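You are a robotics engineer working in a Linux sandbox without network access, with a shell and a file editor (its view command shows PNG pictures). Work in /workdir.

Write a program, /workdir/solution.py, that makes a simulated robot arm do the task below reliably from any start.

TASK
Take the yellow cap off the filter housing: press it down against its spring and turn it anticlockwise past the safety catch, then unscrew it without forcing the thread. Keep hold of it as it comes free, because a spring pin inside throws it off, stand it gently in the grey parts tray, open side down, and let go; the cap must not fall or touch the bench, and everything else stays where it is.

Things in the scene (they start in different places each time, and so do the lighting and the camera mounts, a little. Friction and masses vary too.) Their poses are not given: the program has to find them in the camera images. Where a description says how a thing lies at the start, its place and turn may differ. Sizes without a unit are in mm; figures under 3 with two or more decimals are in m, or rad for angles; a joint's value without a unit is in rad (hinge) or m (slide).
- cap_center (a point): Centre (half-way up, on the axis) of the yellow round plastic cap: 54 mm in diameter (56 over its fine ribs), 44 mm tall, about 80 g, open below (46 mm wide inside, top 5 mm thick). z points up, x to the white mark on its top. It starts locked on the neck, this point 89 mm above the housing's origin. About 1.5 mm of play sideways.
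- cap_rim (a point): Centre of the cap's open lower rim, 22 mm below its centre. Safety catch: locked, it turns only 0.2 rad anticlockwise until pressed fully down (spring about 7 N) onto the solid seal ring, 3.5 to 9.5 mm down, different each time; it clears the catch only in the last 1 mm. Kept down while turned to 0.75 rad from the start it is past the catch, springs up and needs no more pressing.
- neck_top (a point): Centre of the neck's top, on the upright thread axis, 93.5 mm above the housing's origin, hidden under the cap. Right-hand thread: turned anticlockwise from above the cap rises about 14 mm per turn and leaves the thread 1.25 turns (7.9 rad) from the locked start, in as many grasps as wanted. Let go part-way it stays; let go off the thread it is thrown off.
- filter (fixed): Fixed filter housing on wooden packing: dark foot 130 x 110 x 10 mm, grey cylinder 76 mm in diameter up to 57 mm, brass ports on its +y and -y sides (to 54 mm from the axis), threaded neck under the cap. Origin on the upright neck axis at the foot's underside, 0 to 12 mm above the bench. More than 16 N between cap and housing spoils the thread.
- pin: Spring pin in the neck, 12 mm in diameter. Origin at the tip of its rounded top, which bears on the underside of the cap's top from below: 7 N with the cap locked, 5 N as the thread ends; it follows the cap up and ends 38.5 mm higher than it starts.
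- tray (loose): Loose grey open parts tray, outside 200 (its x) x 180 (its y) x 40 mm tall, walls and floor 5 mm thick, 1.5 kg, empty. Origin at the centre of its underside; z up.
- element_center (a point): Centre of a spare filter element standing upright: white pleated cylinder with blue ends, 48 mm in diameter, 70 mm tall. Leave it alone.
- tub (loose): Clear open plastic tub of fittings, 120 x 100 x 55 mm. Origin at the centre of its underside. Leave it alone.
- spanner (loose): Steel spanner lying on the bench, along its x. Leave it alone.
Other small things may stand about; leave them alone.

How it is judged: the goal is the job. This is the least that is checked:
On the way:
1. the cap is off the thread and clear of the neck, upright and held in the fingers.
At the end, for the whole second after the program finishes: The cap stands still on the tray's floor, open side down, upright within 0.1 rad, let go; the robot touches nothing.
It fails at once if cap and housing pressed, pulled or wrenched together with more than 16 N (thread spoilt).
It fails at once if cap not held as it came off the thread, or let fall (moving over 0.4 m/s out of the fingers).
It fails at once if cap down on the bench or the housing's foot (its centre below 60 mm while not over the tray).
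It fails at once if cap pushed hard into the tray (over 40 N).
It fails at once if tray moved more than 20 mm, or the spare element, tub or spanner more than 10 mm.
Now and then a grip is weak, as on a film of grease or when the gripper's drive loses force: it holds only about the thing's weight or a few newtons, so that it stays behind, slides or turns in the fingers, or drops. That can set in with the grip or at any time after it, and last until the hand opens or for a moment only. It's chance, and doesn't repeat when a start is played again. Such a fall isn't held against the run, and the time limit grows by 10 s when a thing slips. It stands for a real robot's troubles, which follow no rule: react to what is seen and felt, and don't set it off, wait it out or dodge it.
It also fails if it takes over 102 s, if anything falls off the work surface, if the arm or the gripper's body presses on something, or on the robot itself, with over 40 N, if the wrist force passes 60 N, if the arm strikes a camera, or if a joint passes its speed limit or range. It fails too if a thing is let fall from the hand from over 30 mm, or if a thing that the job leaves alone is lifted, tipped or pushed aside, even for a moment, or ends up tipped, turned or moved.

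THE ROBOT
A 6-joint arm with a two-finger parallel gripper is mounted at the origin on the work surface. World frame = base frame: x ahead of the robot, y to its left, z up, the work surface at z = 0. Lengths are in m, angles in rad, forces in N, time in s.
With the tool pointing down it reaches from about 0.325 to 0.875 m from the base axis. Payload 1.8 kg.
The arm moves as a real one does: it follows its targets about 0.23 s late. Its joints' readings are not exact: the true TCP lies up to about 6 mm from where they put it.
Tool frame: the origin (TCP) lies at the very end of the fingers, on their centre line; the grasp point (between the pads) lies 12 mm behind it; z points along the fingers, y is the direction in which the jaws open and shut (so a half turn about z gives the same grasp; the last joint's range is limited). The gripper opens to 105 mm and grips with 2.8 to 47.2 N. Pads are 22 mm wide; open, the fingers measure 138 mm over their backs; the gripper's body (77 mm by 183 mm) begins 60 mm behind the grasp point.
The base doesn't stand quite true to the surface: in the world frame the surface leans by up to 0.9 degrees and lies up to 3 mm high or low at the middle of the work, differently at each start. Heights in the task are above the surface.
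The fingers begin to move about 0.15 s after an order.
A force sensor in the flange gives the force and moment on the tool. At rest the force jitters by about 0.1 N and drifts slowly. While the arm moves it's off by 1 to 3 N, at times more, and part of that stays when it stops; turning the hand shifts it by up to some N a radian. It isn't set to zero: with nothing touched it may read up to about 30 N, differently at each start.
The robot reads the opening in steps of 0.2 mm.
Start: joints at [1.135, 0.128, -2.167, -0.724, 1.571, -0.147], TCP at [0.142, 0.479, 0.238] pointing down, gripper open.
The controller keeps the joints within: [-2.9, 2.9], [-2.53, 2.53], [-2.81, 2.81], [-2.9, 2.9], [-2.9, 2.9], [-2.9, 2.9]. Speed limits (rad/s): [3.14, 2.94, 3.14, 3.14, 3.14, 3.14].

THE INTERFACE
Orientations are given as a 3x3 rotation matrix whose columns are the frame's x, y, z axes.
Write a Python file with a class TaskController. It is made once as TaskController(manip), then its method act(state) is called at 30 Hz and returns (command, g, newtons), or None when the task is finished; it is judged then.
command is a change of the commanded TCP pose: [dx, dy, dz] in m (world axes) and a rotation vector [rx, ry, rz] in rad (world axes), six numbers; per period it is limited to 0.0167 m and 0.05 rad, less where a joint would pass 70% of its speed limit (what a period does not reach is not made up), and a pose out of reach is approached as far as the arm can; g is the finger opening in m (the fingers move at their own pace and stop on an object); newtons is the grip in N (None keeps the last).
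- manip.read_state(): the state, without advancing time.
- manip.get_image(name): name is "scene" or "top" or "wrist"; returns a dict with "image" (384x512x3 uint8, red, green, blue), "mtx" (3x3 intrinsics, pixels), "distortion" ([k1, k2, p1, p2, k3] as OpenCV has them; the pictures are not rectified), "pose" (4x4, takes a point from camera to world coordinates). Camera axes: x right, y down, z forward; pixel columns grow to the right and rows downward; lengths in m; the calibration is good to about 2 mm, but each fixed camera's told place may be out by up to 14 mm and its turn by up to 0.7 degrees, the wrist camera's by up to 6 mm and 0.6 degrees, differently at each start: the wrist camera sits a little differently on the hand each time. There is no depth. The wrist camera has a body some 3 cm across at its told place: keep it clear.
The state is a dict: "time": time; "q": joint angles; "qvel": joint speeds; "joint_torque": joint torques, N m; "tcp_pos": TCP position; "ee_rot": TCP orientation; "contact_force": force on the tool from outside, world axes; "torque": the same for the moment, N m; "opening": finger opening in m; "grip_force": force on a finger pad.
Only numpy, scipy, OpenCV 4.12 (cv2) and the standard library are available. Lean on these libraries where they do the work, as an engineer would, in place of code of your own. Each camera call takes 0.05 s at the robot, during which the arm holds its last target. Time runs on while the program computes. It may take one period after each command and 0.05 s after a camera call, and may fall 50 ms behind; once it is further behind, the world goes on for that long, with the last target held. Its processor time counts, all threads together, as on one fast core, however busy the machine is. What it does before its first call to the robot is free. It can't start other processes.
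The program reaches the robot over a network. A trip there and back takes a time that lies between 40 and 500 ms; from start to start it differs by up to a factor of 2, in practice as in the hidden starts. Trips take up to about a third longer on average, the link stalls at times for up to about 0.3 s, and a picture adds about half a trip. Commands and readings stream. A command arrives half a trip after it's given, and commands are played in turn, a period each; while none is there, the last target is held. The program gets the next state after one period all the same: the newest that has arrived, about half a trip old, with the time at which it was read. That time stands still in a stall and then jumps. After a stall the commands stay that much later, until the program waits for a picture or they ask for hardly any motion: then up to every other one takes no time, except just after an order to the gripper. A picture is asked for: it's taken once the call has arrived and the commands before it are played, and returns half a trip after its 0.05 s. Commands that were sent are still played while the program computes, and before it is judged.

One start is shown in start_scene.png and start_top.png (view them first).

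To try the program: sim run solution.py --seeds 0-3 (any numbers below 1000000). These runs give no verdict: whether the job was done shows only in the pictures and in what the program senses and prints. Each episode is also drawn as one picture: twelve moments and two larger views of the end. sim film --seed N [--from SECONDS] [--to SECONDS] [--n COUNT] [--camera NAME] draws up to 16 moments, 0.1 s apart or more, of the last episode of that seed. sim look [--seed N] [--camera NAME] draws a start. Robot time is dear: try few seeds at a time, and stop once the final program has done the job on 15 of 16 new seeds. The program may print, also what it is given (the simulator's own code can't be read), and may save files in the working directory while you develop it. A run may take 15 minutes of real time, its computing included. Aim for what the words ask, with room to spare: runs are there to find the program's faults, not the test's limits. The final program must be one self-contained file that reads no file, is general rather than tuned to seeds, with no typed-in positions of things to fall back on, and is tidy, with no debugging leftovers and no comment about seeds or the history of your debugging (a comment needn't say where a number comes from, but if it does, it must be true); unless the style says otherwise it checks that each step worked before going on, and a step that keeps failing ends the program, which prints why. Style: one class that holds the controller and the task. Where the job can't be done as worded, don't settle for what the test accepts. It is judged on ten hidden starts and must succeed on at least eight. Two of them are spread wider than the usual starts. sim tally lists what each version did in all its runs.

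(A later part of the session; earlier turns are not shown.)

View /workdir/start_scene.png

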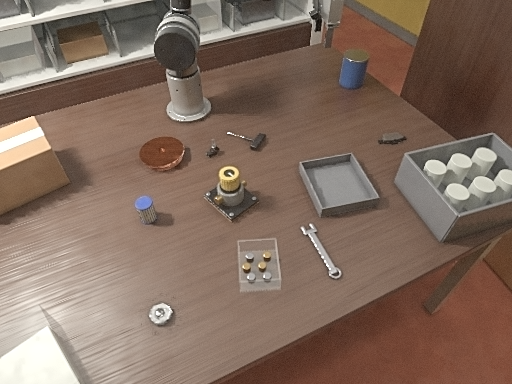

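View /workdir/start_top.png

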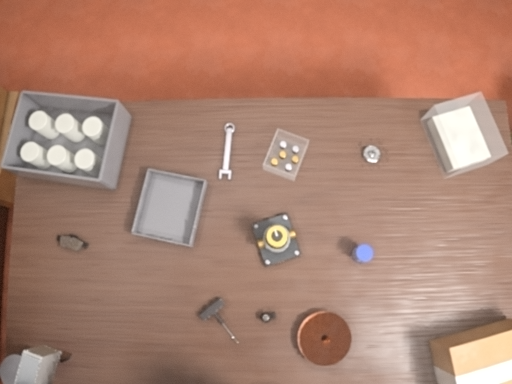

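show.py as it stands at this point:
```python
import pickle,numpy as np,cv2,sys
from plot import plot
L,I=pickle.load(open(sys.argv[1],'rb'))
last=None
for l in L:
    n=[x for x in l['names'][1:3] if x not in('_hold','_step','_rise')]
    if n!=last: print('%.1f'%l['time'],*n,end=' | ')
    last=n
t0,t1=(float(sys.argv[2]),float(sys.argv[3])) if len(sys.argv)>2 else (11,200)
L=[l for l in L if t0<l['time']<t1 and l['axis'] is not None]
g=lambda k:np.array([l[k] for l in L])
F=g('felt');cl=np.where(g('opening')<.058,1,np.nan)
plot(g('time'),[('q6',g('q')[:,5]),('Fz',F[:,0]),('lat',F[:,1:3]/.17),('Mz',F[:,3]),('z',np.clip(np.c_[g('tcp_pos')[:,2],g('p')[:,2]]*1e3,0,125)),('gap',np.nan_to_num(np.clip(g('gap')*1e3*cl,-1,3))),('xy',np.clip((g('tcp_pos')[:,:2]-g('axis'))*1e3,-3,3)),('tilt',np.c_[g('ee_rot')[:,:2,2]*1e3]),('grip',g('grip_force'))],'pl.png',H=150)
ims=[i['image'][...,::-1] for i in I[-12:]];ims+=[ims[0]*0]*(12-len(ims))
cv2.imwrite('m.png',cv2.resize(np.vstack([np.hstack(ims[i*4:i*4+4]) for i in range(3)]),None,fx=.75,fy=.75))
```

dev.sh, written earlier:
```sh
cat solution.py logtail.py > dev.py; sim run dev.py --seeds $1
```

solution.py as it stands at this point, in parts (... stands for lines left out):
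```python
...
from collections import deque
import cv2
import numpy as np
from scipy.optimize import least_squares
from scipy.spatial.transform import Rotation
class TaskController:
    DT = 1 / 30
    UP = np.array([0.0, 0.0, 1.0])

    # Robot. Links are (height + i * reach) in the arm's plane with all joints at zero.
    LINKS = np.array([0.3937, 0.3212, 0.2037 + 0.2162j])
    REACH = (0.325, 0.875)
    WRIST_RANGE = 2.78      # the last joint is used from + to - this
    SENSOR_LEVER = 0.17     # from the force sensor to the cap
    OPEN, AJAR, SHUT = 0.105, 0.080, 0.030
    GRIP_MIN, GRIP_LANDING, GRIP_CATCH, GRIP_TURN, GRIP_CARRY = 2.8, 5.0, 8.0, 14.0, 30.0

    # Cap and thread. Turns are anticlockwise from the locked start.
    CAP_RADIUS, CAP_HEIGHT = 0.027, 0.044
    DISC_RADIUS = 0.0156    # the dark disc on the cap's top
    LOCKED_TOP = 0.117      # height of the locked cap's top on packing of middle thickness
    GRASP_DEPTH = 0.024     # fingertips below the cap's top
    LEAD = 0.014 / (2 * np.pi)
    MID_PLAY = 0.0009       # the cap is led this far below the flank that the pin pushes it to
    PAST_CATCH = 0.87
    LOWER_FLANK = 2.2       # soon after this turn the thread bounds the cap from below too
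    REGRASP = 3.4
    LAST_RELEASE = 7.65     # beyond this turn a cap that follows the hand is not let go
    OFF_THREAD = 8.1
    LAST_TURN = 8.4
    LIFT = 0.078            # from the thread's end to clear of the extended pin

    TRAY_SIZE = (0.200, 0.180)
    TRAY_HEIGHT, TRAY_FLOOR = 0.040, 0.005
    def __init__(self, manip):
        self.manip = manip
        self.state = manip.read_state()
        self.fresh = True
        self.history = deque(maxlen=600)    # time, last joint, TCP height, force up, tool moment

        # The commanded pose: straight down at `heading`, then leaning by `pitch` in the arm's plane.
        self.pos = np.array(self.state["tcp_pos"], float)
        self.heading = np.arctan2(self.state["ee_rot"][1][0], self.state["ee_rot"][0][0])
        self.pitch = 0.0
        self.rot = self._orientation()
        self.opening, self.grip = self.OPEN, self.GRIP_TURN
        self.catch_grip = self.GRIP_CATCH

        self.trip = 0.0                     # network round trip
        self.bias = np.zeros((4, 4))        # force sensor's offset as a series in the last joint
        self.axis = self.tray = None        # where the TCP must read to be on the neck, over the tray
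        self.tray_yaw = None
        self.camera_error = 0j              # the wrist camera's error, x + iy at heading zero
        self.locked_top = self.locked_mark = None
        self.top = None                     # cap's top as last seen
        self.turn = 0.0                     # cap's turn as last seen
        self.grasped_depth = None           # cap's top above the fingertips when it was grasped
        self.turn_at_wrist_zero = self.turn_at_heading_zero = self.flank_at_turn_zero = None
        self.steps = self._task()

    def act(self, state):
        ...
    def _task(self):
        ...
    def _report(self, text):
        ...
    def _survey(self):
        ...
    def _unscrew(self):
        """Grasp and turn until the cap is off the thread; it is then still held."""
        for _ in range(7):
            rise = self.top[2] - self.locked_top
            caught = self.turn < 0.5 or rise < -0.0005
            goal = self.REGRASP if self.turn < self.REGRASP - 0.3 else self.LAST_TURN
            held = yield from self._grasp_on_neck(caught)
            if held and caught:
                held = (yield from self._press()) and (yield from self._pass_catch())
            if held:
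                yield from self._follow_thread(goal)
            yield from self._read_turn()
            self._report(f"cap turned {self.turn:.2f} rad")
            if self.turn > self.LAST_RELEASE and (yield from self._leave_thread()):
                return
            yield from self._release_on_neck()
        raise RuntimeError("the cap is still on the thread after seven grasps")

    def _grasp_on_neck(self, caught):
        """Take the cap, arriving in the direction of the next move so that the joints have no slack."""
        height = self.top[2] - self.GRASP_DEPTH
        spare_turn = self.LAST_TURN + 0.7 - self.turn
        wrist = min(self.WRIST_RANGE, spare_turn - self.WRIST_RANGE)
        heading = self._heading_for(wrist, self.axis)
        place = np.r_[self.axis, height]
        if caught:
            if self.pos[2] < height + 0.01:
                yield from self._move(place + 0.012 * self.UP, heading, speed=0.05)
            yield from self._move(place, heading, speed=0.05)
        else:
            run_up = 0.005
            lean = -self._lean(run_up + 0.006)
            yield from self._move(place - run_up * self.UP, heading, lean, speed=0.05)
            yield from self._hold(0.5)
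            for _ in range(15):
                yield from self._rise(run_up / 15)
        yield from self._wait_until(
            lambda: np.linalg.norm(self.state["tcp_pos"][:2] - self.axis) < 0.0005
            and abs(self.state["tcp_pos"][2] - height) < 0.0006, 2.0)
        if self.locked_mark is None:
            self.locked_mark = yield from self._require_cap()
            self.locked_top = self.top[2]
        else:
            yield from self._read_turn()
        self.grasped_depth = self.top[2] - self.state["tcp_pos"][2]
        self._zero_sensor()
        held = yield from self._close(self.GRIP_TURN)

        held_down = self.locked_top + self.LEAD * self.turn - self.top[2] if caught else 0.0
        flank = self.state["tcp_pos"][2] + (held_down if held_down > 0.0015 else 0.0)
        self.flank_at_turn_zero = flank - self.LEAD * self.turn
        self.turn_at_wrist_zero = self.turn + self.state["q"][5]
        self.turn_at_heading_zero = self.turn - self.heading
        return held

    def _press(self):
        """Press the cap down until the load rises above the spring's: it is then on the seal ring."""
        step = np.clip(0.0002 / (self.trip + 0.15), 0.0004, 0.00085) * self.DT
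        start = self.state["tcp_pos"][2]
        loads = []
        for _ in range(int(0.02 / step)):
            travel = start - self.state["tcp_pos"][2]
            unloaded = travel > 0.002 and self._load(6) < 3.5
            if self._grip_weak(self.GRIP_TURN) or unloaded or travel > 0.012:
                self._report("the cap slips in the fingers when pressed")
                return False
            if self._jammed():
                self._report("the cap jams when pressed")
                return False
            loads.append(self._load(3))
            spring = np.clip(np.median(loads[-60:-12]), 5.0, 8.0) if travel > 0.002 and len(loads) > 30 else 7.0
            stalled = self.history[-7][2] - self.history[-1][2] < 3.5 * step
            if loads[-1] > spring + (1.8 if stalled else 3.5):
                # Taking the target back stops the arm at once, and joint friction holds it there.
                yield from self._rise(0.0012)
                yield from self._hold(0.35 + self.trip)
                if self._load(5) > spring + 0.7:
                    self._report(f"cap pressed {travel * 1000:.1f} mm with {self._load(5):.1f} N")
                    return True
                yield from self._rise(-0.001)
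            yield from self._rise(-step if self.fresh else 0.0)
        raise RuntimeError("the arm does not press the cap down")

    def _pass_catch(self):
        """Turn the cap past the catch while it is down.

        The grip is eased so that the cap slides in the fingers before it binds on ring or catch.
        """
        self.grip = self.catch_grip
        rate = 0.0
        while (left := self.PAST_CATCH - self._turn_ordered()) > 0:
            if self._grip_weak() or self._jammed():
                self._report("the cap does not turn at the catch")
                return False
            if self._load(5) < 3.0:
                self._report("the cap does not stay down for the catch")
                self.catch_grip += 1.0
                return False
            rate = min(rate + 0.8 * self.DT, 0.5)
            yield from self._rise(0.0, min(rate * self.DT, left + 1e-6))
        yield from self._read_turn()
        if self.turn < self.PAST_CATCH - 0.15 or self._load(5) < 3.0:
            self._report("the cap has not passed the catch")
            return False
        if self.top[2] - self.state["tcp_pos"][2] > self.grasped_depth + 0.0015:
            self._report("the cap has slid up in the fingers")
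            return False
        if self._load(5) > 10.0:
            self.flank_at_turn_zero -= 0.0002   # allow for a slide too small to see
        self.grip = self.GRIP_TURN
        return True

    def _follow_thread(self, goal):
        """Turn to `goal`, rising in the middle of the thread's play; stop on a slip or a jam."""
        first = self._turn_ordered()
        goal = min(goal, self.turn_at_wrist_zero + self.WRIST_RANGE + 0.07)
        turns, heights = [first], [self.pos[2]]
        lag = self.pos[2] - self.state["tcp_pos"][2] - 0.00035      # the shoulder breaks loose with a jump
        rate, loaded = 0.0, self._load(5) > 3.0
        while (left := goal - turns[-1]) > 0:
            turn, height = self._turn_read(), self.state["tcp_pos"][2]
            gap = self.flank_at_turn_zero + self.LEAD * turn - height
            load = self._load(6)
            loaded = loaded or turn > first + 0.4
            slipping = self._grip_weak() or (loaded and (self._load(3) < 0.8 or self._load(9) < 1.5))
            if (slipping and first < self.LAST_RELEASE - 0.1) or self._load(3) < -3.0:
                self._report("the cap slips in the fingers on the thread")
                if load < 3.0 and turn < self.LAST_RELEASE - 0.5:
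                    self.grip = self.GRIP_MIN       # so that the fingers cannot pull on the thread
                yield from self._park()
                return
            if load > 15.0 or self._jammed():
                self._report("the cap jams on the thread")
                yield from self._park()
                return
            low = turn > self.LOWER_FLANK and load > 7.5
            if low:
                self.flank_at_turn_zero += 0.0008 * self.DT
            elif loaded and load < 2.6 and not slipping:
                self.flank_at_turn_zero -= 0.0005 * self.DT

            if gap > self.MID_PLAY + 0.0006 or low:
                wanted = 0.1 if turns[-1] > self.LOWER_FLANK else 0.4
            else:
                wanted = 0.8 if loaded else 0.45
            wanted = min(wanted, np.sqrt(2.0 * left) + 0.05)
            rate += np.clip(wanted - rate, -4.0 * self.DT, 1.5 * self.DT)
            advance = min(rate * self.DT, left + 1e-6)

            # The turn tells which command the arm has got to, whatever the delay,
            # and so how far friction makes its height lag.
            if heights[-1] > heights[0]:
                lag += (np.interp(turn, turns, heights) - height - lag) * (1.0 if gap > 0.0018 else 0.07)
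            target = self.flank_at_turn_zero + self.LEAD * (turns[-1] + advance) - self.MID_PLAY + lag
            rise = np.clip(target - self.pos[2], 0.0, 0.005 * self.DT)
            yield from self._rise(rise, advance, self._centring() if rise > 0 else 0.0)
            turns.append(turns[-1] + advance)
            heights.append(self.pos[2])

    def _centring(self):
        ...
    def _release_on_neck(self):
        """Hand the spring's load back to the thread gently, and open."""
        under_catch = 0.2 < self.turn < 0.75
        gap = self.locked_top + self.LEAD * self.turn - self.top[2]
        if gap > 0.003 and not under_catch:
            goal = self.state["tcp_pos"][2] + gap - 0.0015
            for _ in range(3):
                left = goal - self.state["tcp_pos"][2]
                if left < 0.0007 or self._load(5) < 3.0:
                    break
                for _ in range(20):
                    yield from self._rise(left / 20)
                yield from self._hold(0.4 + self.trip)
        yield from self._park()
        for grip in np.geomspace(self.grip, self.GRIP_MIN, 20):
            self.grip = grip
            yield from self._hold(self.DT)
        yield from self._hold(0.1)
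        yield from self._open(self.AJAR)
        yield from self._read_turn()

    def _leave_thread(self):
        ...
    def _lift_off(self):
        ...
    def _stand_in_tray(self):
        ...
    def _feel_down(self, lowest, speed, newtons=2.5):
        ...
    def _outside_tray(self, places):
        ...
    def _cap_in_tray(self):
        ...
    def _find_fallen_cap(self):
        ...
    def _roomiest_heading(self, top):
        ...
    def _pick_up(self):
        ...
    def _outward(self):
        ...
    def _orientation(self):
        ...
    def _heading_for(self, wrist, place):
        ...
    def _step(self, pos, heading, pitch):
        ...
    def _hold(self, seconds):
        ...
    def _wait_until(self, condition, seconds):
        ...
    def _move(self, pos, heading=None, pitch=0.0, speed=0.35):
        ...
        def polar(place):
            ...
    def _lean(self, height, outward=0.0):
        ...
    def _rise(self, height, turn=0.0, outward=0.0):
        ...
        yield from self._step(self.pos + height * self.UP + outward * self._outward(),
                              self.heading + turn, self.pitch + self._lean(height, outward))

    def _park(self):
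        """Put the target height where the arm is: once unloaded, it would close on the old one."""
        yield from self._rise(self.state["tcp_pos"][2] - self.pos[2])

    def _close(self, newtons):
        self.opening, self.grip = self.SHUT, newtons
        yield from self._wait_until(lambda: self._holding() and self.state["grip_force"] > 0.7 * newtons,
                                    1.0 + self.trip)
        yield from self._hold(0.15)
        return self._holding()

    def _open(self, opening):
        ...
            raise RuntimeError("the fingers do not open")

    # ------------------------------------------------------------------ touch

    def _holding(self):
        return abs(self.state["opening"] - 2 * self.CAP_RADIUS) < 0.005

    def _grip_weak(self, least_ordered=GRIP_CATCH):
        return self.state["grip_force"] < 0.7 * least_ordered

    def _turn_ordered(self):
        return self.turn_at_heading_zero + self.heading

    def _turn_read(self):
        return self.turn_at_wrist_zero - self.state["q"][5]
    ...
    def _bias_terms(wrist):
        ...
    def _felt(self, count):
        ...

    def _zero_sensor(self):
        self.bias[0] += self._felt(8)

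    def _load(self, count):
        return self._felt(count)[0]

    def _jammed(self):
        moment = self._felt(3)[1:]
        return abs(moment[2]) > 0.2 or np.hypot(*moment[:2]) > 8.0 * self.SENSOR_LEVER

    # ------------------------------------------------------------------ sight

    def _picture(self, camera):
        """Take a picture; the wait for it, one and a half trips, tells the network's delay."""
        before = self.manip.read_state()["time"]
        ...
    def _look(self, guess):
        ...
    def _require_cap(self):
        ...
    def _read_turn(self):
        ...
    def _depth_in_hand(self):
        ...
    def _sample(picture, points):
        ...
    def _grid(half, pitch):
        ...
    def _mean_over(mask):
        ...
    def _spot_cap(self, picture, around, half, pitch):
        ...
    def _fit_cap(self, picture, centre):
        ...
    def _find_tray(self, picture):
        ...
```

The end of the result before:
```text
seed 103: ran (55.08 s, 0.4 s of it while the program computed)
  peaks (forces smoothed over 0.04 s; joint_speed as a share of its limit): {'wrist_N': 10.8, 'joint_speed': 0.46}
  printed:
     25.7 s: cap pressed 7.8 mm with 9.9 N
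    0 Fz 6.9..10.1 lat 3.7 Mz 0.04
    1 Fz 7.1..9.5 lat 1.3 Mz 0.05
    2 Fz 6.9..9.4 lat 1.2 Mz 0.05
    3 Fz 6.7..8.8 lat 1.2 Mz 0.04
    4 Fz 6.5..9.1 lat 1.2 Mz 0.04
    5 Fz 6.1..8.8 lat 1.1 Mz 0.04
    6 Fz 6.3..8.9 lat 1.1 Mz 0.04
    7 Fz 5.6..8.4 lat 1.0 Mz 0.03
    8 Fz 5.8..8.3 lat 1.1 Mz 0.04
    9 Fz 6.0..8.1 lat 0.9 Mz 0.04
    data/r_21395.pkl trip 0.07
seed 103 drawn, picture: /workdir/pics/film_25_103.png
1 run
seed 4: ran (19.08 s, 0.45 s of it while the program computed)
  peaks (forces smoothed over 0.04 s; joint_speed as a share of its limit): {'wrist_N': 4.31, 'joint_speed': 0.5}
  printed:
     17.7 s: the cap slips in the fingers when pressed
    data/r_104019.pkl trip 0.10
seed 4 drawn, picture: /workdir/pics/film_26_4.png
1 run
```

```bash
cd /workdir; python3 - <<'E'
s=open('solution.py').read()
def rep(a,b):
    global s
    assert s.count(a)==1,a
    s=s.replace(a,b)
def between(a,b,new):
    global s
    i=s.index(a);j=s.index(b,i); s=s[:i]+new+s[j:]
rep("    GRIP_MIN, GRIP_LANDING, GRIP_CATCH, GRIP_TURN, GRIP_CARRY = 2.8, 5.0, 8.0, 14.0, 30.0\n",
"    GRIP_MIN, GRIP_LANDING, GRIP_CARRY = 2.8, 5.0, 30.0\n    GRIP_TURN = 10.0        # holds the spring, yet lets the cap rock in the fingers before it binds\n")
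rep("        self.catch_grip = self.GRIP_CATCH\n","")
rep("    PAST_CATCH = 0.87\n","    CATCH_FACE = (0.07, 0.25)   # between these turns a cap that is not down strikes the catch\n    PAST_CATCH = 0.87\n")
rep("self._grip_weak(self.GRIP_TURN)","self._grip_weak()")
rep('''    def _grip_weak(self, least_ordered=GRIP_CATCH):
        return self.state["grip_force"] < 0.7 * least_ordered
''','''    def _grip_weak(self):
        return self.state["grip_force"] < 0.7 * self.GRIP_TURN
''')
between("    def _pass_catch","        yield from self._read_turn()\n        if self.turn < self.PAST",'''    def _pass_catch(self):
        """Turn the cap past the catch while it is down, creeping where it could strike the catch."""
        rate = 0.0
        pressed = self._load(5)
        while (left := self.PAST_CATCH - self._turn_ordered()) > 0:
            at_face = self._turn_read() < self.CATCH_FACE[1]
            sprung = self._load(1) < 2.5 or self._load(4) < min(4.0, pressed - 3.0)
            if self._grip_weak() or sprung or self._jammed(0.6 if at_face else 1.0):
                self._report("the cap does not stay down for the catch")
                yield from self._take_back_turn(0.04 if at_face else 0.0)
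                return False
            if self._turn_ordered() < self.CATCH_FACE[0]:
                wanted = 0.2
            else:
                wanted = 0.1 if self._turn_ordered() < self.CATCH_FACE[1] else 0.5
            rate = min(rate + 0.8 * self.DT, wanted)
            yield from self._rise(0.0, min(rate * self.DT, left + 1e-6))
''')
rep("        self.grip = self.GRIP_TURN\n        return True\n","        return True\n")
rep('''    def _jammed(self):
        moment = self._felt(3)[1:]
        return abs(moment[2]) > 0.2 or np.hypot(*moment[:2]) > 8.0 * self.SENSOR_LEVER
''','''    def _jammed(self, share=1.0):
        """Whether the twist or the sideways force is above this share of what the thread may bear."""
        moment = self._felt(2)[1:] / share
        return abs(moment[2]) > 0.2 or np.hypot(*moment[:2]) > 8.0 * self.SENSOR_LEVER
''')
rep('''    def _close(self, newtons):''','''    def _take_back_turn(self, extra):
        """Withdraw the turn that is ordered but not yet made, and `extra` more."""
        turn = self._turn_read() - extra - self._turn_ordered()
        periods = int(abs(turn) / 0.045) + 1
        for _ in range(periods):
            yield from self._rise(0.0, turn / periods)

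    def _close(self, newtons):''')
rep('''                self._report("the cap jams on the thread")
                yield from self._park()
''','''                self._report("the cap jams on the thread")
                yield from self._park()
                yield from self._take_back_turn(0.0)
''')
between("        if gap > 0.003 and not under_catch:","        yield from self._park()\n        for grip",'''        if gap > 0.0035 and not under_catch:
            goal = self.state["tcp_pos"][2] + gap - 0.003
            while self.state["tcp_pos"][2] < goal and self.pos[2] < goal + 0.005 and self._load(2) > 3.0:
                yield from self._rise(0.003 * self.DT)
''')
open('solution.py','w').write(s)
E
mk(){ (cat solution.py logtail.py; echo "FAULTS=$2; DROP=$3"; cat inj.py) > $1; }
mk injA.py "[(0.13,0.04,'grease')]" False
sim run injA.py --seeds 4; python3 show.py data/r_104019.pkl 22 55
```

View /workdir/pl.png

```text
seed 4: ran (90.03 s, 0.36 s of it while the program computed)
  peaks (forces smoothed over 0.04 s; joint_speed as a share of its limit): {'wrist_N': 13.79, 'joint_speed': 0.5}
  printed:
     27.6 s: cap pressed 8.8 mm with 7.4 N
    inject (0.13, 0.04, 'grease') 28.675
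     28.9 s: the cap does not stay down for the catch
     29.6 s: cap turned 0.07 rad
     48.3 s: cap pressed 8.9 mm with 10.0 N
     57.9 s: cap turned 3.39 rad
     74.5 s: cap turned 8.40 rad
     88.6 s: the cap stands in the tray
    data/r_104019.pkl trip 0.11
    neck: Fz -2.6..13.4 lateral 4.5 Mz 0.09
seed 4 drawn, picture: /workdir/pics/film_27_4.png
1 run
0.0 _survey _move | 3.5 _survey | 3.9 _survey _require_cap | 4.3 _survey _move | 6.4 _survey _require_cap | 6.8 _survey _move | 8.8 _survey _require_cap | 9.2 _survey _move | 11.3 _survey _require_cap | 11.7 _unscrew _grasp_on_neck | 14.6 _unscrew _press | 27.6 _unscrew _pass_catch | 29.0 _unscrew _read_turn | 29.4 _unscrew _release_on_neck | 31.2 _unscrew _grasp_on_neck | 35.1 _unscrew _press | 48.3 _unscrew _pass_catch | 52.1 _unscrew _follow_thread | 57.3 _unscrew _read_turn | 57.7 _unscrew _release_on_neck | 59.5 _unscrew _grasp_on_neck | 66.6 _unscrew _follow_thread | 73.9 _unscrew _read_turn | 74.3 _lift_off | 76.0 _lift_off _move | 77.3 _stand_in_tray _stand_in_tray | 88.4 |
```

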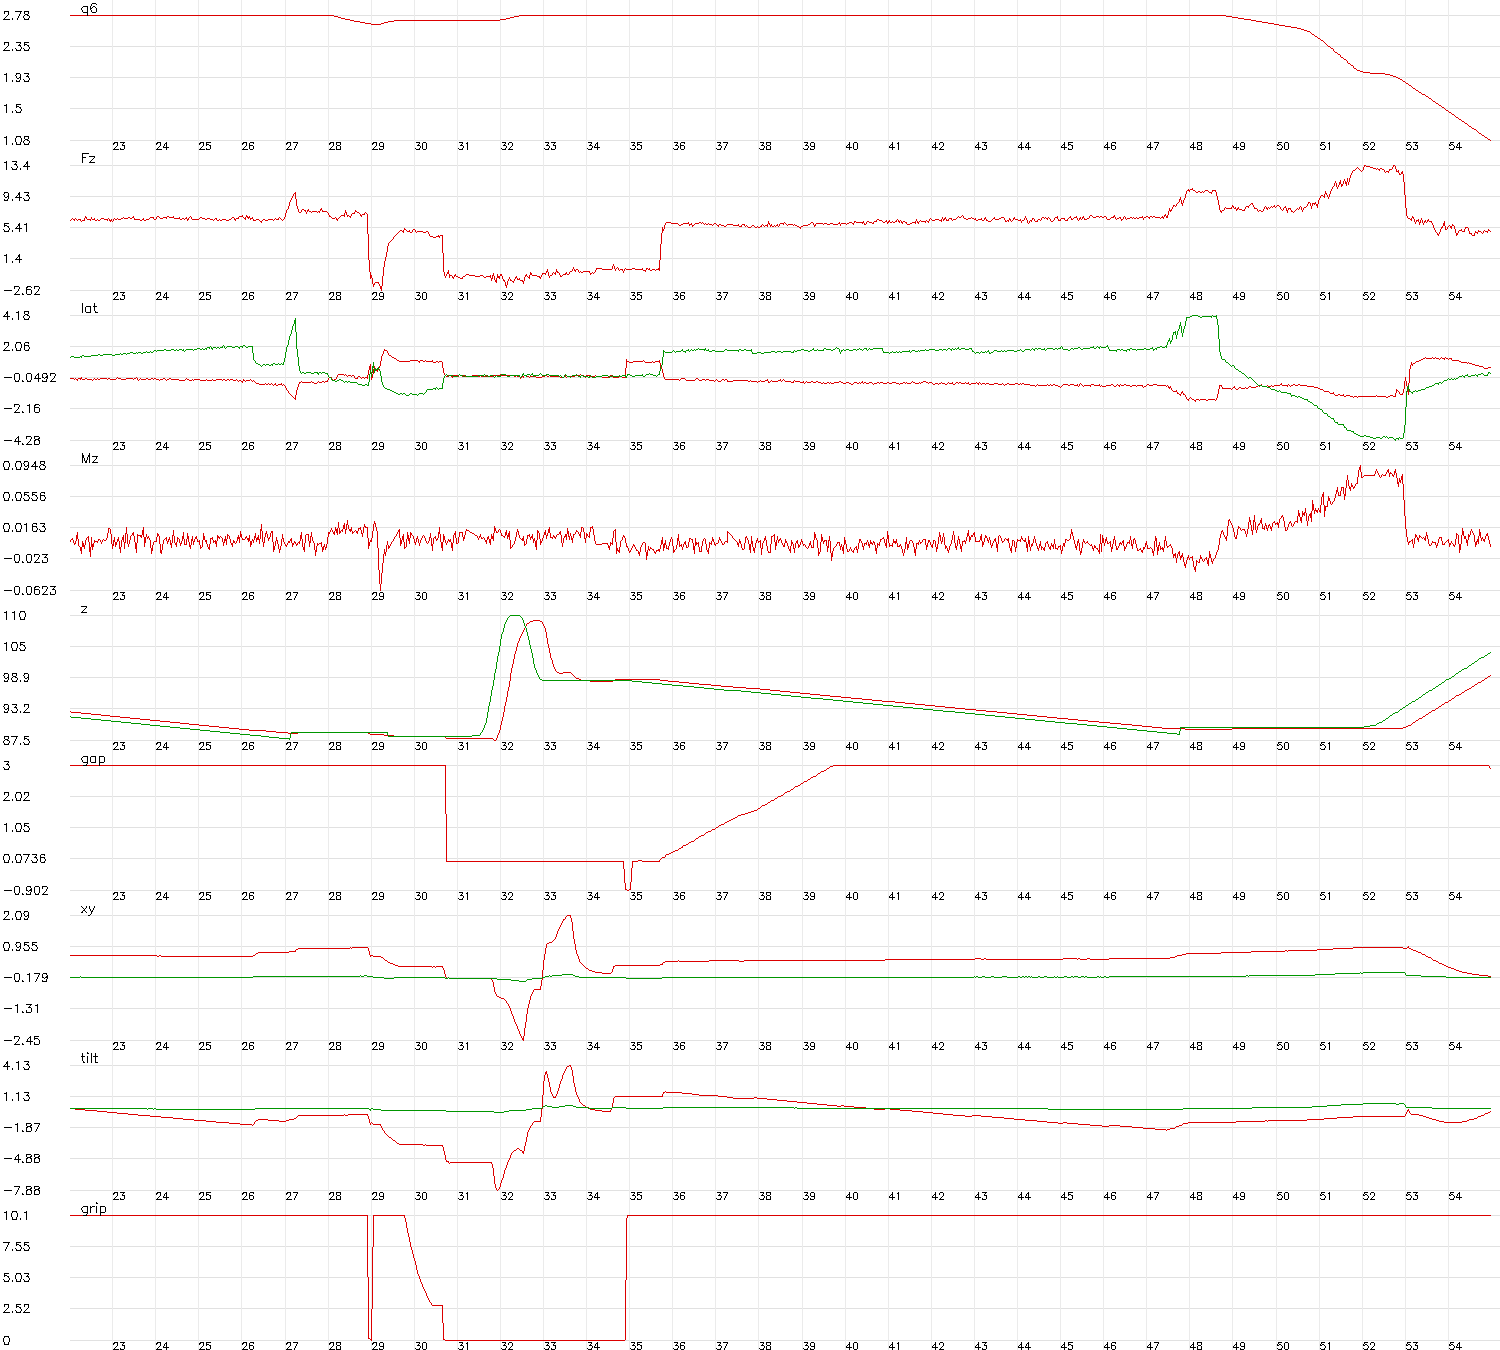

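```bash
cd /workdir; sed -i 's/unloaded = travel > 0.002 and self._load(6) < 3.5/unloaded = travel > 0.002 and (self._load(1) < 2.5 or self._load(6) < 3.5)/' solution.py; mv data/r_* old/; md5sum solution.py; sh dev.sh 200-207
```

```text
1970bf1d11be8346b2bc16b388e5937a  solution.py
seed 200: ran (78.9 s, 0.42 s of it while the program computed)
  peaks (forces smoothed over 0.04 s; joint_speed as a share of its limit): {'wrist_N': 8.87, 'joint_speed': 0.45}
  printed:
     19.5 s: the cap slips in the fingers when pressed
     20.1 s: cap turned 0.02 rad
     33.0 s: cap pressed 3.8 mm with 7.6 N
     42.3 s: cap turned 3.43 rad
     52.0 s: the cap slips in the fingers on the thread
     52.7 s: cap turned 4.73 rad
     63.7 s: cap turned 8.41 rad
     77.5 s: the cap stands in the tray
    data/r_55835.pkl trip 0.09
    neck: Fz -2.1..9.5 lateral 7.3 Mz 0.07
seed 201: ran (70.52 s, 0.39 s of it while the program computed)
  peaks (forces smoothed over 0.04 s; joint_speed as a share of its limit): {'wrist_N': 9.97, 'joint_speed': 0.43}
  printed:
     27.8 s: cap pressed 8.9 mm with 8.3 N
     37.9 s: cap turned 3.40 rad
     54.6 s: cap turned 8.39 rad
     69.0 s: the cap stands in the tray
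    data/r_11361.pkl trip 0.10
    neck: Fz -2.1..9.7 lateral 3.5 Mz 0.04
seed 202: ran (61.31 s, 0.39 s of it while the program computed)
  peaks (forces smoothed over 0.04 s; joint_speed as a share of its limit): {'wrist_N': 12.13, 'joint_speed': 0.47}
  printed:
     21.9 s: cap pressed 4.9 mm with 9.8 N
     31.3 s: cap turned 3.38 rad
     46.3 s: cap turned 8.40 rad
     59.9 s: the cap stands in the tray
    data/r_57235.pkl trip 0.08
    neck: Fz -1.8..12.1 lateral 4.3 Mz 0.09
seed 203: ran (73.23 s, 0.34 s of it while the program computed)
  peaks (forces smoothed over 0.04 s; joint_speed as a share of its limit): {'wrist_N': 13.51, 'joint_speed': 0.44}
  printed:
     26.0 s: cap pressed 7.9 mm with 10.0 N
     35.9 s: cap turned 3.41 rad
     45.1 s: the cap slips in the fingers on the thread
     45.7 s: cap turned 4.31 rad
     57.3 s: cap turned 8.41 rad
     71.8 s: the cap stands in the tray
    data/r_56758.pkl trip 0.09
    neck: Fz -11.0..13.4 lateral 7.4 Mz 0.11
seed 204: ran (92.34 s, 0.57 s of it while the program computed)
  peaks (forces smoothed over 0.04 s; joint_speed as a share of its limit): {'wrist_N': 12.0, 'joint_speed': 0.46}
  printed:
     28.6 s: cap pressed 9.4 mm with 11.1 N
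     28.6 s: the cap does not stay down for the catch
     29.2 s: cap turned -0.03 rad
     51.7 s: cap pressed 9.1 mm with 10.9 N
     61.9 s: cap turned 3.38 rad
     77.1 s: cap turned 8.41 rad
     90.8 s: the cap stands in the tray
    data/r_18205.pkl trip 0.11
    neck: Fz -1.7..11.4 lateral 5.0 Mz 0.08
seed 205: ran (64.3 s, 0.62 s of it while the program computed)
  peaks (forces smoothed over 0.04 s; joint_speed as a share of its limit): {'wrist_N': 10.14, 'joint_speed': 0.43}
  printed:
     23.9 s: cap pressed 5.9 mm with 9.8 N
     33.6 s: cap turned 3.38 rad
     48.9 s: cap turned 8.39 rad
     62.9 s: the cap stands in the tray
    data/r_51693.pkl trip 0.10
    neck: Fz -1.8..10.2 lateral 4.0 Mz 0.04
seed 206: ran (65.25 s, 0.53 s of it while the program computed)
  peaks (forces smoothed over 0.04 s; joint_speed as a share of its limit): {'wrist_N': 10.75, 'joint_speed': 0.43}
  printed:
     25.2 s: cap pressed 7.3 mm with 10.1 N
     35.0 s: cap turned 3.38 rad
     50.0 s: cap turned 8.40 rad
     63.9 s: the cap stands in the tray
    data/r_114830.pkl trip 0.08
    neck: Fz -1.9..10.4 lateral 4.3 Mz 0.06
seed 207: ran (69.17 s, 0.5 s of it while the program computed)
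  peaks (forces smoothed over 0.04 s; joint_speed as a share of its limit): {'wrist_N': 12.02, 'joint_speed': 0.43}
  printed:
     28.5 s: cap pressed 7.6 mm with 9.4 N
     38.5 s: cap turned 3.40 rad
     54.0 s: cap turned 8.39 rad
     67.7 s: the cap stands in the tray
    data/r_6324.pkl trip 0.13
    neck: Fz -1.7..12.5 lateral 3.2 Mz 0.08
seed 200 drawn, picture: /workdir/pics/film_35_200.png
seed 201 drawn, picture: /workdir/pics/film_35_201.png
seed 202 drawn, picture: /workdir/pics/film_35_202.png
seed 203 drawn, picture: /workdir/pics/film_35_203.png
seed 204 drawn, picture: /workdir/pics/film_35_204.png
seed 205 drawn, picture: /workdir/pics/film_35_205.png
seed 206 drawn, picture: /workdir/pics/film_35_206.png
seed 207 drawn, picture: /workdir/pics/film_35_207.png
8 run
```

```bash
cd /workdir; python3 show.py data/r_55835.pkl 14 56; cp pl.png pl2.png; echo; python3 show.py data/r_56758.pkl 39 49; python3 - <<'E'
import pickle,numpy as np
print()
L,I=pickle.load(open('data/r_56758.pkl','rb'))
for l in L:
    if 44.4<l['time']<46.2: print('%.2f q6 %.3f z %.2f cmd %.2f gap %.2f grip %.1f'%(l['time'],2.78-l['q'][5],l['tcp_pos'][2]*1e3,l['p'][2]*1e3,l['gap']*1e3,l['grip_force']),l['felt'].round(2),l['joint_torque'][1:4].round(1),l['names'][2])
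E
```

View /workdir/pl.png

View /workdir/pl2.png

```text
0.0 _survey _move | 3.7 _survey | 4.1 _survey _require_cap | 4.5 _survey _move | 6.5 _survey _require_cap | 6.9 _survey _move | 8.9 _survey _require_cap | 9.3 _survey _move | 11.3 _survey _require_cap | 11.7 _unscrew _grasp_on_neck | 16.2 _unscrew _press | 19.5 _unscrew _read_turn | 19.9 _unscrew _release_on_neck | 21.7 _unscrew _grasp_on_neck | 26.2 _unscrew _press | 33.0 _unscrew _pass_catch | 37.0 _unscrew _follow_thread | 41.7 _unscrew _read_turn | 42.1 _unscrew _release_on_neck | 43.8 _unscrew _grasp_on_neck | 49.5 _unscrew _follow_thread | 52.0 _unscrew _read_turn | 52.4 _unscrew _release_on_neck | 54.3 _unscrew _grasp_on_neck | 57.6 _unscrew _follow_thread | 63.1 _unscrew _read_turn | 63.5 _lift_off | 65.2 _lift_off _move | 66.5 _stand_in_tray _move | 69.6 _stand_in_tray _depth_in_hand | 70.0 _stand_in_tray _feel_down | 71.9 _stand_in_tray | 72.2 _stand_in_tray _feel_down | 75.5 _stand_in_tray _open | 75.8 _stand_in_tray _move | 76.9 _stand_in_tray _look | 77.3 | 
0.0 _survey _move | 3.7 _survey | 4.1 _survey _require_cap | 4.5 _survey _move | 6.6 _survey _require_cap | 7.0 _survey _move | 9.0 _survey _require_cap | 9.4 _survey _move | 11.5 _survey _require_cap | 11.9 _unscrew _grasp_on_neck | 14.7 _unscrew _press | 26.0 _unscrew _pass_catch | 30.1 _unscrew _follow_thread | 35.3 _unscrew _read_turn | 35.7 _unscrew _release_on_neck | 37.5 _unscrew _grasp_on_neck | 43.2 _unscrew _follow_thread | 45.1 _unscrew _read_turn | 45.5 _unscrew _release_on_neck | 47.3 _unscrew _grasp_on_neck | 50.7 _unscrew _follow_thread | 56.7 _unscrew _read_turn | 57.1 _lift_off | 58.8 _lift_off _move | 60.1 _stand_in_tray _move | 63.2 _stand_in_tray _depth_in_hand | 63.6 _stand_in_tray _feel_down | 65.5 _stand_in_tray | 65.8 _stand_in_tray _feel_down | 69.7 _stand_in_tray _open | 70.1 _stand_in_tray _move | 71.2 _stand_in_tray _look | 71.6 | 
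44.41 q6 0.332 z 93.51 cmd 92.97 gap 0.07 grip 10.0 [2.45 0.03 0.08 0.01] [-40.6  15.3  -0.7] _follow_thread
44.45 q6 0.351 z 93.54 cmd 92.97 gap 0.08 grip 10.0 [2.12 0.03 0.06 0.02] [-40.6  15.2  -0.7] _follow_thread
44.48 q6 0.366 z 93.56 cmd 92.97 gap 0.09 grip 10.0 [3.39 0.02 0.05 0.03] [-40.6  15.1  -0.6] _follow_thread
44.52 q6 0.381 z 93.57 cmd 92.97 gap 0.11 grip 10.0 [3.32 0.03 0.05 0.  ] [-40.7  15.1  -0.7] _follow_thread
44.55 q6 0.396 z 93.59 cmd 92.97 gap 0.13 grip 10.0 [2.54 0.02 0.05 0.01] [-40.7  15.   -0.8] _follow_thread
44.58 q6 0.411 z 93.60 cmd 92.99 gap 0.15 grip 10.0 [3.73 0.04 0.04 0.02] [-40.7  15.1  -0.7] _follow_thread
44.62 q6 0.426 z 93.61 cmd 93.00 gap 0.17 grip 10.0 [3.21 0.03 0.04 0.02] [-40.7  15.   -0.7] _follow_thread
44.65 q6 0.441 z 93.63 cmd 93.02 gap 0.19 grip 10.0 [ 3.17 -0.    0.04  0.02] [-40.6  14.9  -0.7] _follow_thread
44.68 q6 0.456 z 93.64 cmd 93.04 gap 0.21 grip 10.0 [3.32 0.01 0.04 0.02] [-40.8  14.9  -0.7] _follow_thread
44.72 q6 0.471 z 93.66 cmd 93.06 gap 0.23 grip 10.0 [3.25 0.01 0.02 0.02] [-40.7  14.8  -0.8] _follow_thread
44.75 q6 0.486 z 93.67 cmd 93.09 gap 0.25 grip 10.0 [ 3.44 -0.    0.03 -0.  ] [-40.8  14.8  -0.8] _follow_thread
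44.78 q6 0.501 z 93.68 cmd 93.13 gap 0.27 grip 10.0 [ 3.57 -0.01  0.03  0.01] [-40.9  14.8  -0.7] _follow_thread
44.82 q6 0.517 z 93.70 cmd 93.16 gap 0.29 grip 10.0 [ 3.82  0.    0.03 -0.  ] [-41.1  14.7  -0.7] _follow_thread
44.85 q6 0.534 z 93.71 cmd 93.20 gap 0.32 grip 10.0 [3.97 0.01 0.01 0.  ] [-41.3  14.6  -0.6] _follow_thread
44.88 q6 0.551 z 93.72 cmd 93.24 gap 0.34 grip 10.0 [ 3.86 -0.   -0.01  0.01] [-41.5  14.7  -0.5] _follow_thread
44.92 q6 0.569 z 93.74 cmd 93.27 gap 0.37 grip 10.0 [ 4.52 -0.   -0.01  0.01] [-42.   14.6  -0.5] _follow_thread
44.95 q6 0.589 z 93.77 cmd 93.31 gap 0.37 grip 10.0 [4.42 0.01 0.   0.02] [-40.7  14.6  -0.4] _follow_thread
44.98 q6 0.609 z 93.90 cmd 93.35 gap 0.30 grip 10.0 [ 2.99 -0.01  0.06  0.01] [-39.3  14.6  -0.3] _follow_thread
45.02 q6 0.631 z 94.04 cmd 93.37 gap 0.20 grip 10.0 [2.65 0.06 0.04 0.01] [-38.9  14.5  -0.2] _follow_thread
45.05 q6 0.653 z 94.16 cmd 93.39 gap 0.13 grip 10.0 [0.81 0.08 0.04 0.03] [-39.   14.7  -0.1] _follow_thread
45.08 q6 0.671 z 94.23 cmd 93.41 gap 0.10 grip 10.0 [0.59 0.07 0.05 0.02] [-39.4  14.6  -0.1] _follow_thread
45.12 q6 0.701 z 94.30 cmd 94.30 gap 0.10 grip 10.0 [0.54 0.08 0.09 0.02] [-40.   14.6   0.2] _follow_thread
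45.15 q6 0.725 z 94.34 cmd 94.30 gap 0.11 grip 10.0 [0.65 0.14 0.06 0.02] [-40.2  14.6  -0.1] _read_turn
45.18 q6 0.750 z 94.31 cmd 94.30 gap 0.20 grip 10.0 [1.34 0.09 0.01 0.02] [-39.8  14.6  -0.2] _read_turn
45.22 q6 0.776 z 94.32 cmd 94.30 gap 0.24 grip 2.6 [ 2.04 -0.06  0.08  0.01] [-39.5  14.7  -0.2] _read_turn
45.25 q6 0.801 z 94.41 cmd 94.30 gap 0.21 grip 2.8 [3.45 0.01 0.07 0.  ] [-39.1  14.6  -0.1] _read_turn
45.27 q6 0.820 z 94.51 cmd 94.30 gap 0.16 grip 2.8 [ 3.55  0.    0.02 -0.  ] [-39.6  14.6  -0. ] _read_turn
45.32 q6 0.848 z 94.62 cmd 94.30 gap 0.11 grip 2.8 [ 1.44  0.12 -0.1   0.01] [-39.8  14.6  -0.1] _read_turn
45.35 q6 0.867 z 94.67 cmd 94.30 gap 0.10 grip 2.8 [ 0.9   0.09 -0.06  0.  ] [-39.8  14.6  -0.3] _read_turn
45.38 q6 0.883 z 94.72 cmd 94.30 gap 0.08 grip 2.8 [ 0.77  0.1  -0.05  0.01] [-39.7  14.6  -0.5] _read_turn
45.42 q6 0.896 z 94.76 cmd 94.30 gap 0.07 grip 2.8 [ 0.19  0.11 -0.06  0.  ] [-39.8  14.7  -0.5] _read_turn
45.45 q6 0.906 z 94.79 cmd 94.30 gap 0.06 grip 2.8 [ 0.1   0.08 -0.05  0.02] [-39.9  14.6  -0.6] _read_turn
45.48 q6 0.913 z 94.81 cmd 94.30 gap 0.06 grip 2.8 [-0.22  0.09 -0.06  0.02] [-40.1  14.2  -0.6] _read_turn
45.52 q6 0.922 z 94.84 cmd 94.30 gap 0.06 grip 2.8 [0.04 0.11 0.04 0.02] [-40.2  13.6  -0.6] _read_turn
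45.55 q6 0.928 z 94.84 cmd 94.87 gap 0.10 grip 2.8 [0.09 0.12 0.41 0.01] [-40.4  13.2  -0.7] _release_on_neck
45.77 q6 0.943 z 94.88 cmd 94.87 gap 0.06 grip 2.8 [-0.25  0.12  0.22  0.03] [-40.7  10.2  -0.7] _release_on_neck
45.81 q6 0.944 z 94.88 cmd 94.87 gap 0.06 grip 2.8 [-0.36  0.14  0.21  0.01] [-40.7   9.7  -0.7] _release_on_neck
45.83 q6 0.945 z 94.88 cmd 94.87 gap 0.06 grip 2.8 [-0.55  0.13  0.2   0.02] [-40.8   9.4  -0.6] _release_on_neck
45.88 q6 0.945 z 94.88 cmd 94.87 gap 0.06 grip 2.8 [-0.48  0.05  0.14  0.01] [-40.8   8.9  -0.8] _release_on_neck
45.91 q6 0.946 z 94.89 cmd 94.87 gap 0.06 grip 2.8 [-0.35  0.08  0.12  0.02] [-41.4   8.4  -0.7] _release_on_neck
45.94 q6 0.946 z 94.90 cmd 94.87 gap 0.04 grip 2.8 [-0.98  0.17  0.06  0.01] [-41.7   7.9  -0.8] _release_on_neck
45.98 q6 0.946 z 94.93 cmd 94.87 gap 0.01 grip 2.8 [-2.12  0.31  0.04 -0.  ] [-41.7   7.5  -0.8] _release_on_neck
46.01 q6 0.946 z 94.96 cmd 94.87 gap -0.02 grip 2.8 [-2.37  0.3   0.04  0.  ] [-41.8   7.   -0.8] _release_on_neck
46.04 q6 0.946 z 95.00 cmd 94.87 gap -0.05 grip 2.8 [-2.46  0.31  0.    0.  ] [-41.9   6.6  -0.9] _release_on_neck
46.08 q6 0.946 z 95.03 cmd 94.87 gap -0.09 grip 2.8 [-2.83  0.32  0.02  0.01] [-41.8   6.2  -1. ] _release_on_neck
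46.11 q6 0.946 z 95.07 cmd 94.87 gap -0.12 grip 2.8 [-3.38  0.3  -0.01 -0.  ] [-42.    5.7  -1.1] _release_on_neck
46.14 q6 0.947 z 95.09 cmd 94.87 gap -0.15 grip 2.8 [-3.11  0.24 -0.02 -0.01] [-42.    5.2  -1.1] _release_on_neck
46.17 q6 0.947 z 95.12 cmd 94.87 gap -0.17 grip 2.8 [-3.38  0.23 -0.04 -0.01] [-42.2   4.9  -1.1] _release_on_neck
```

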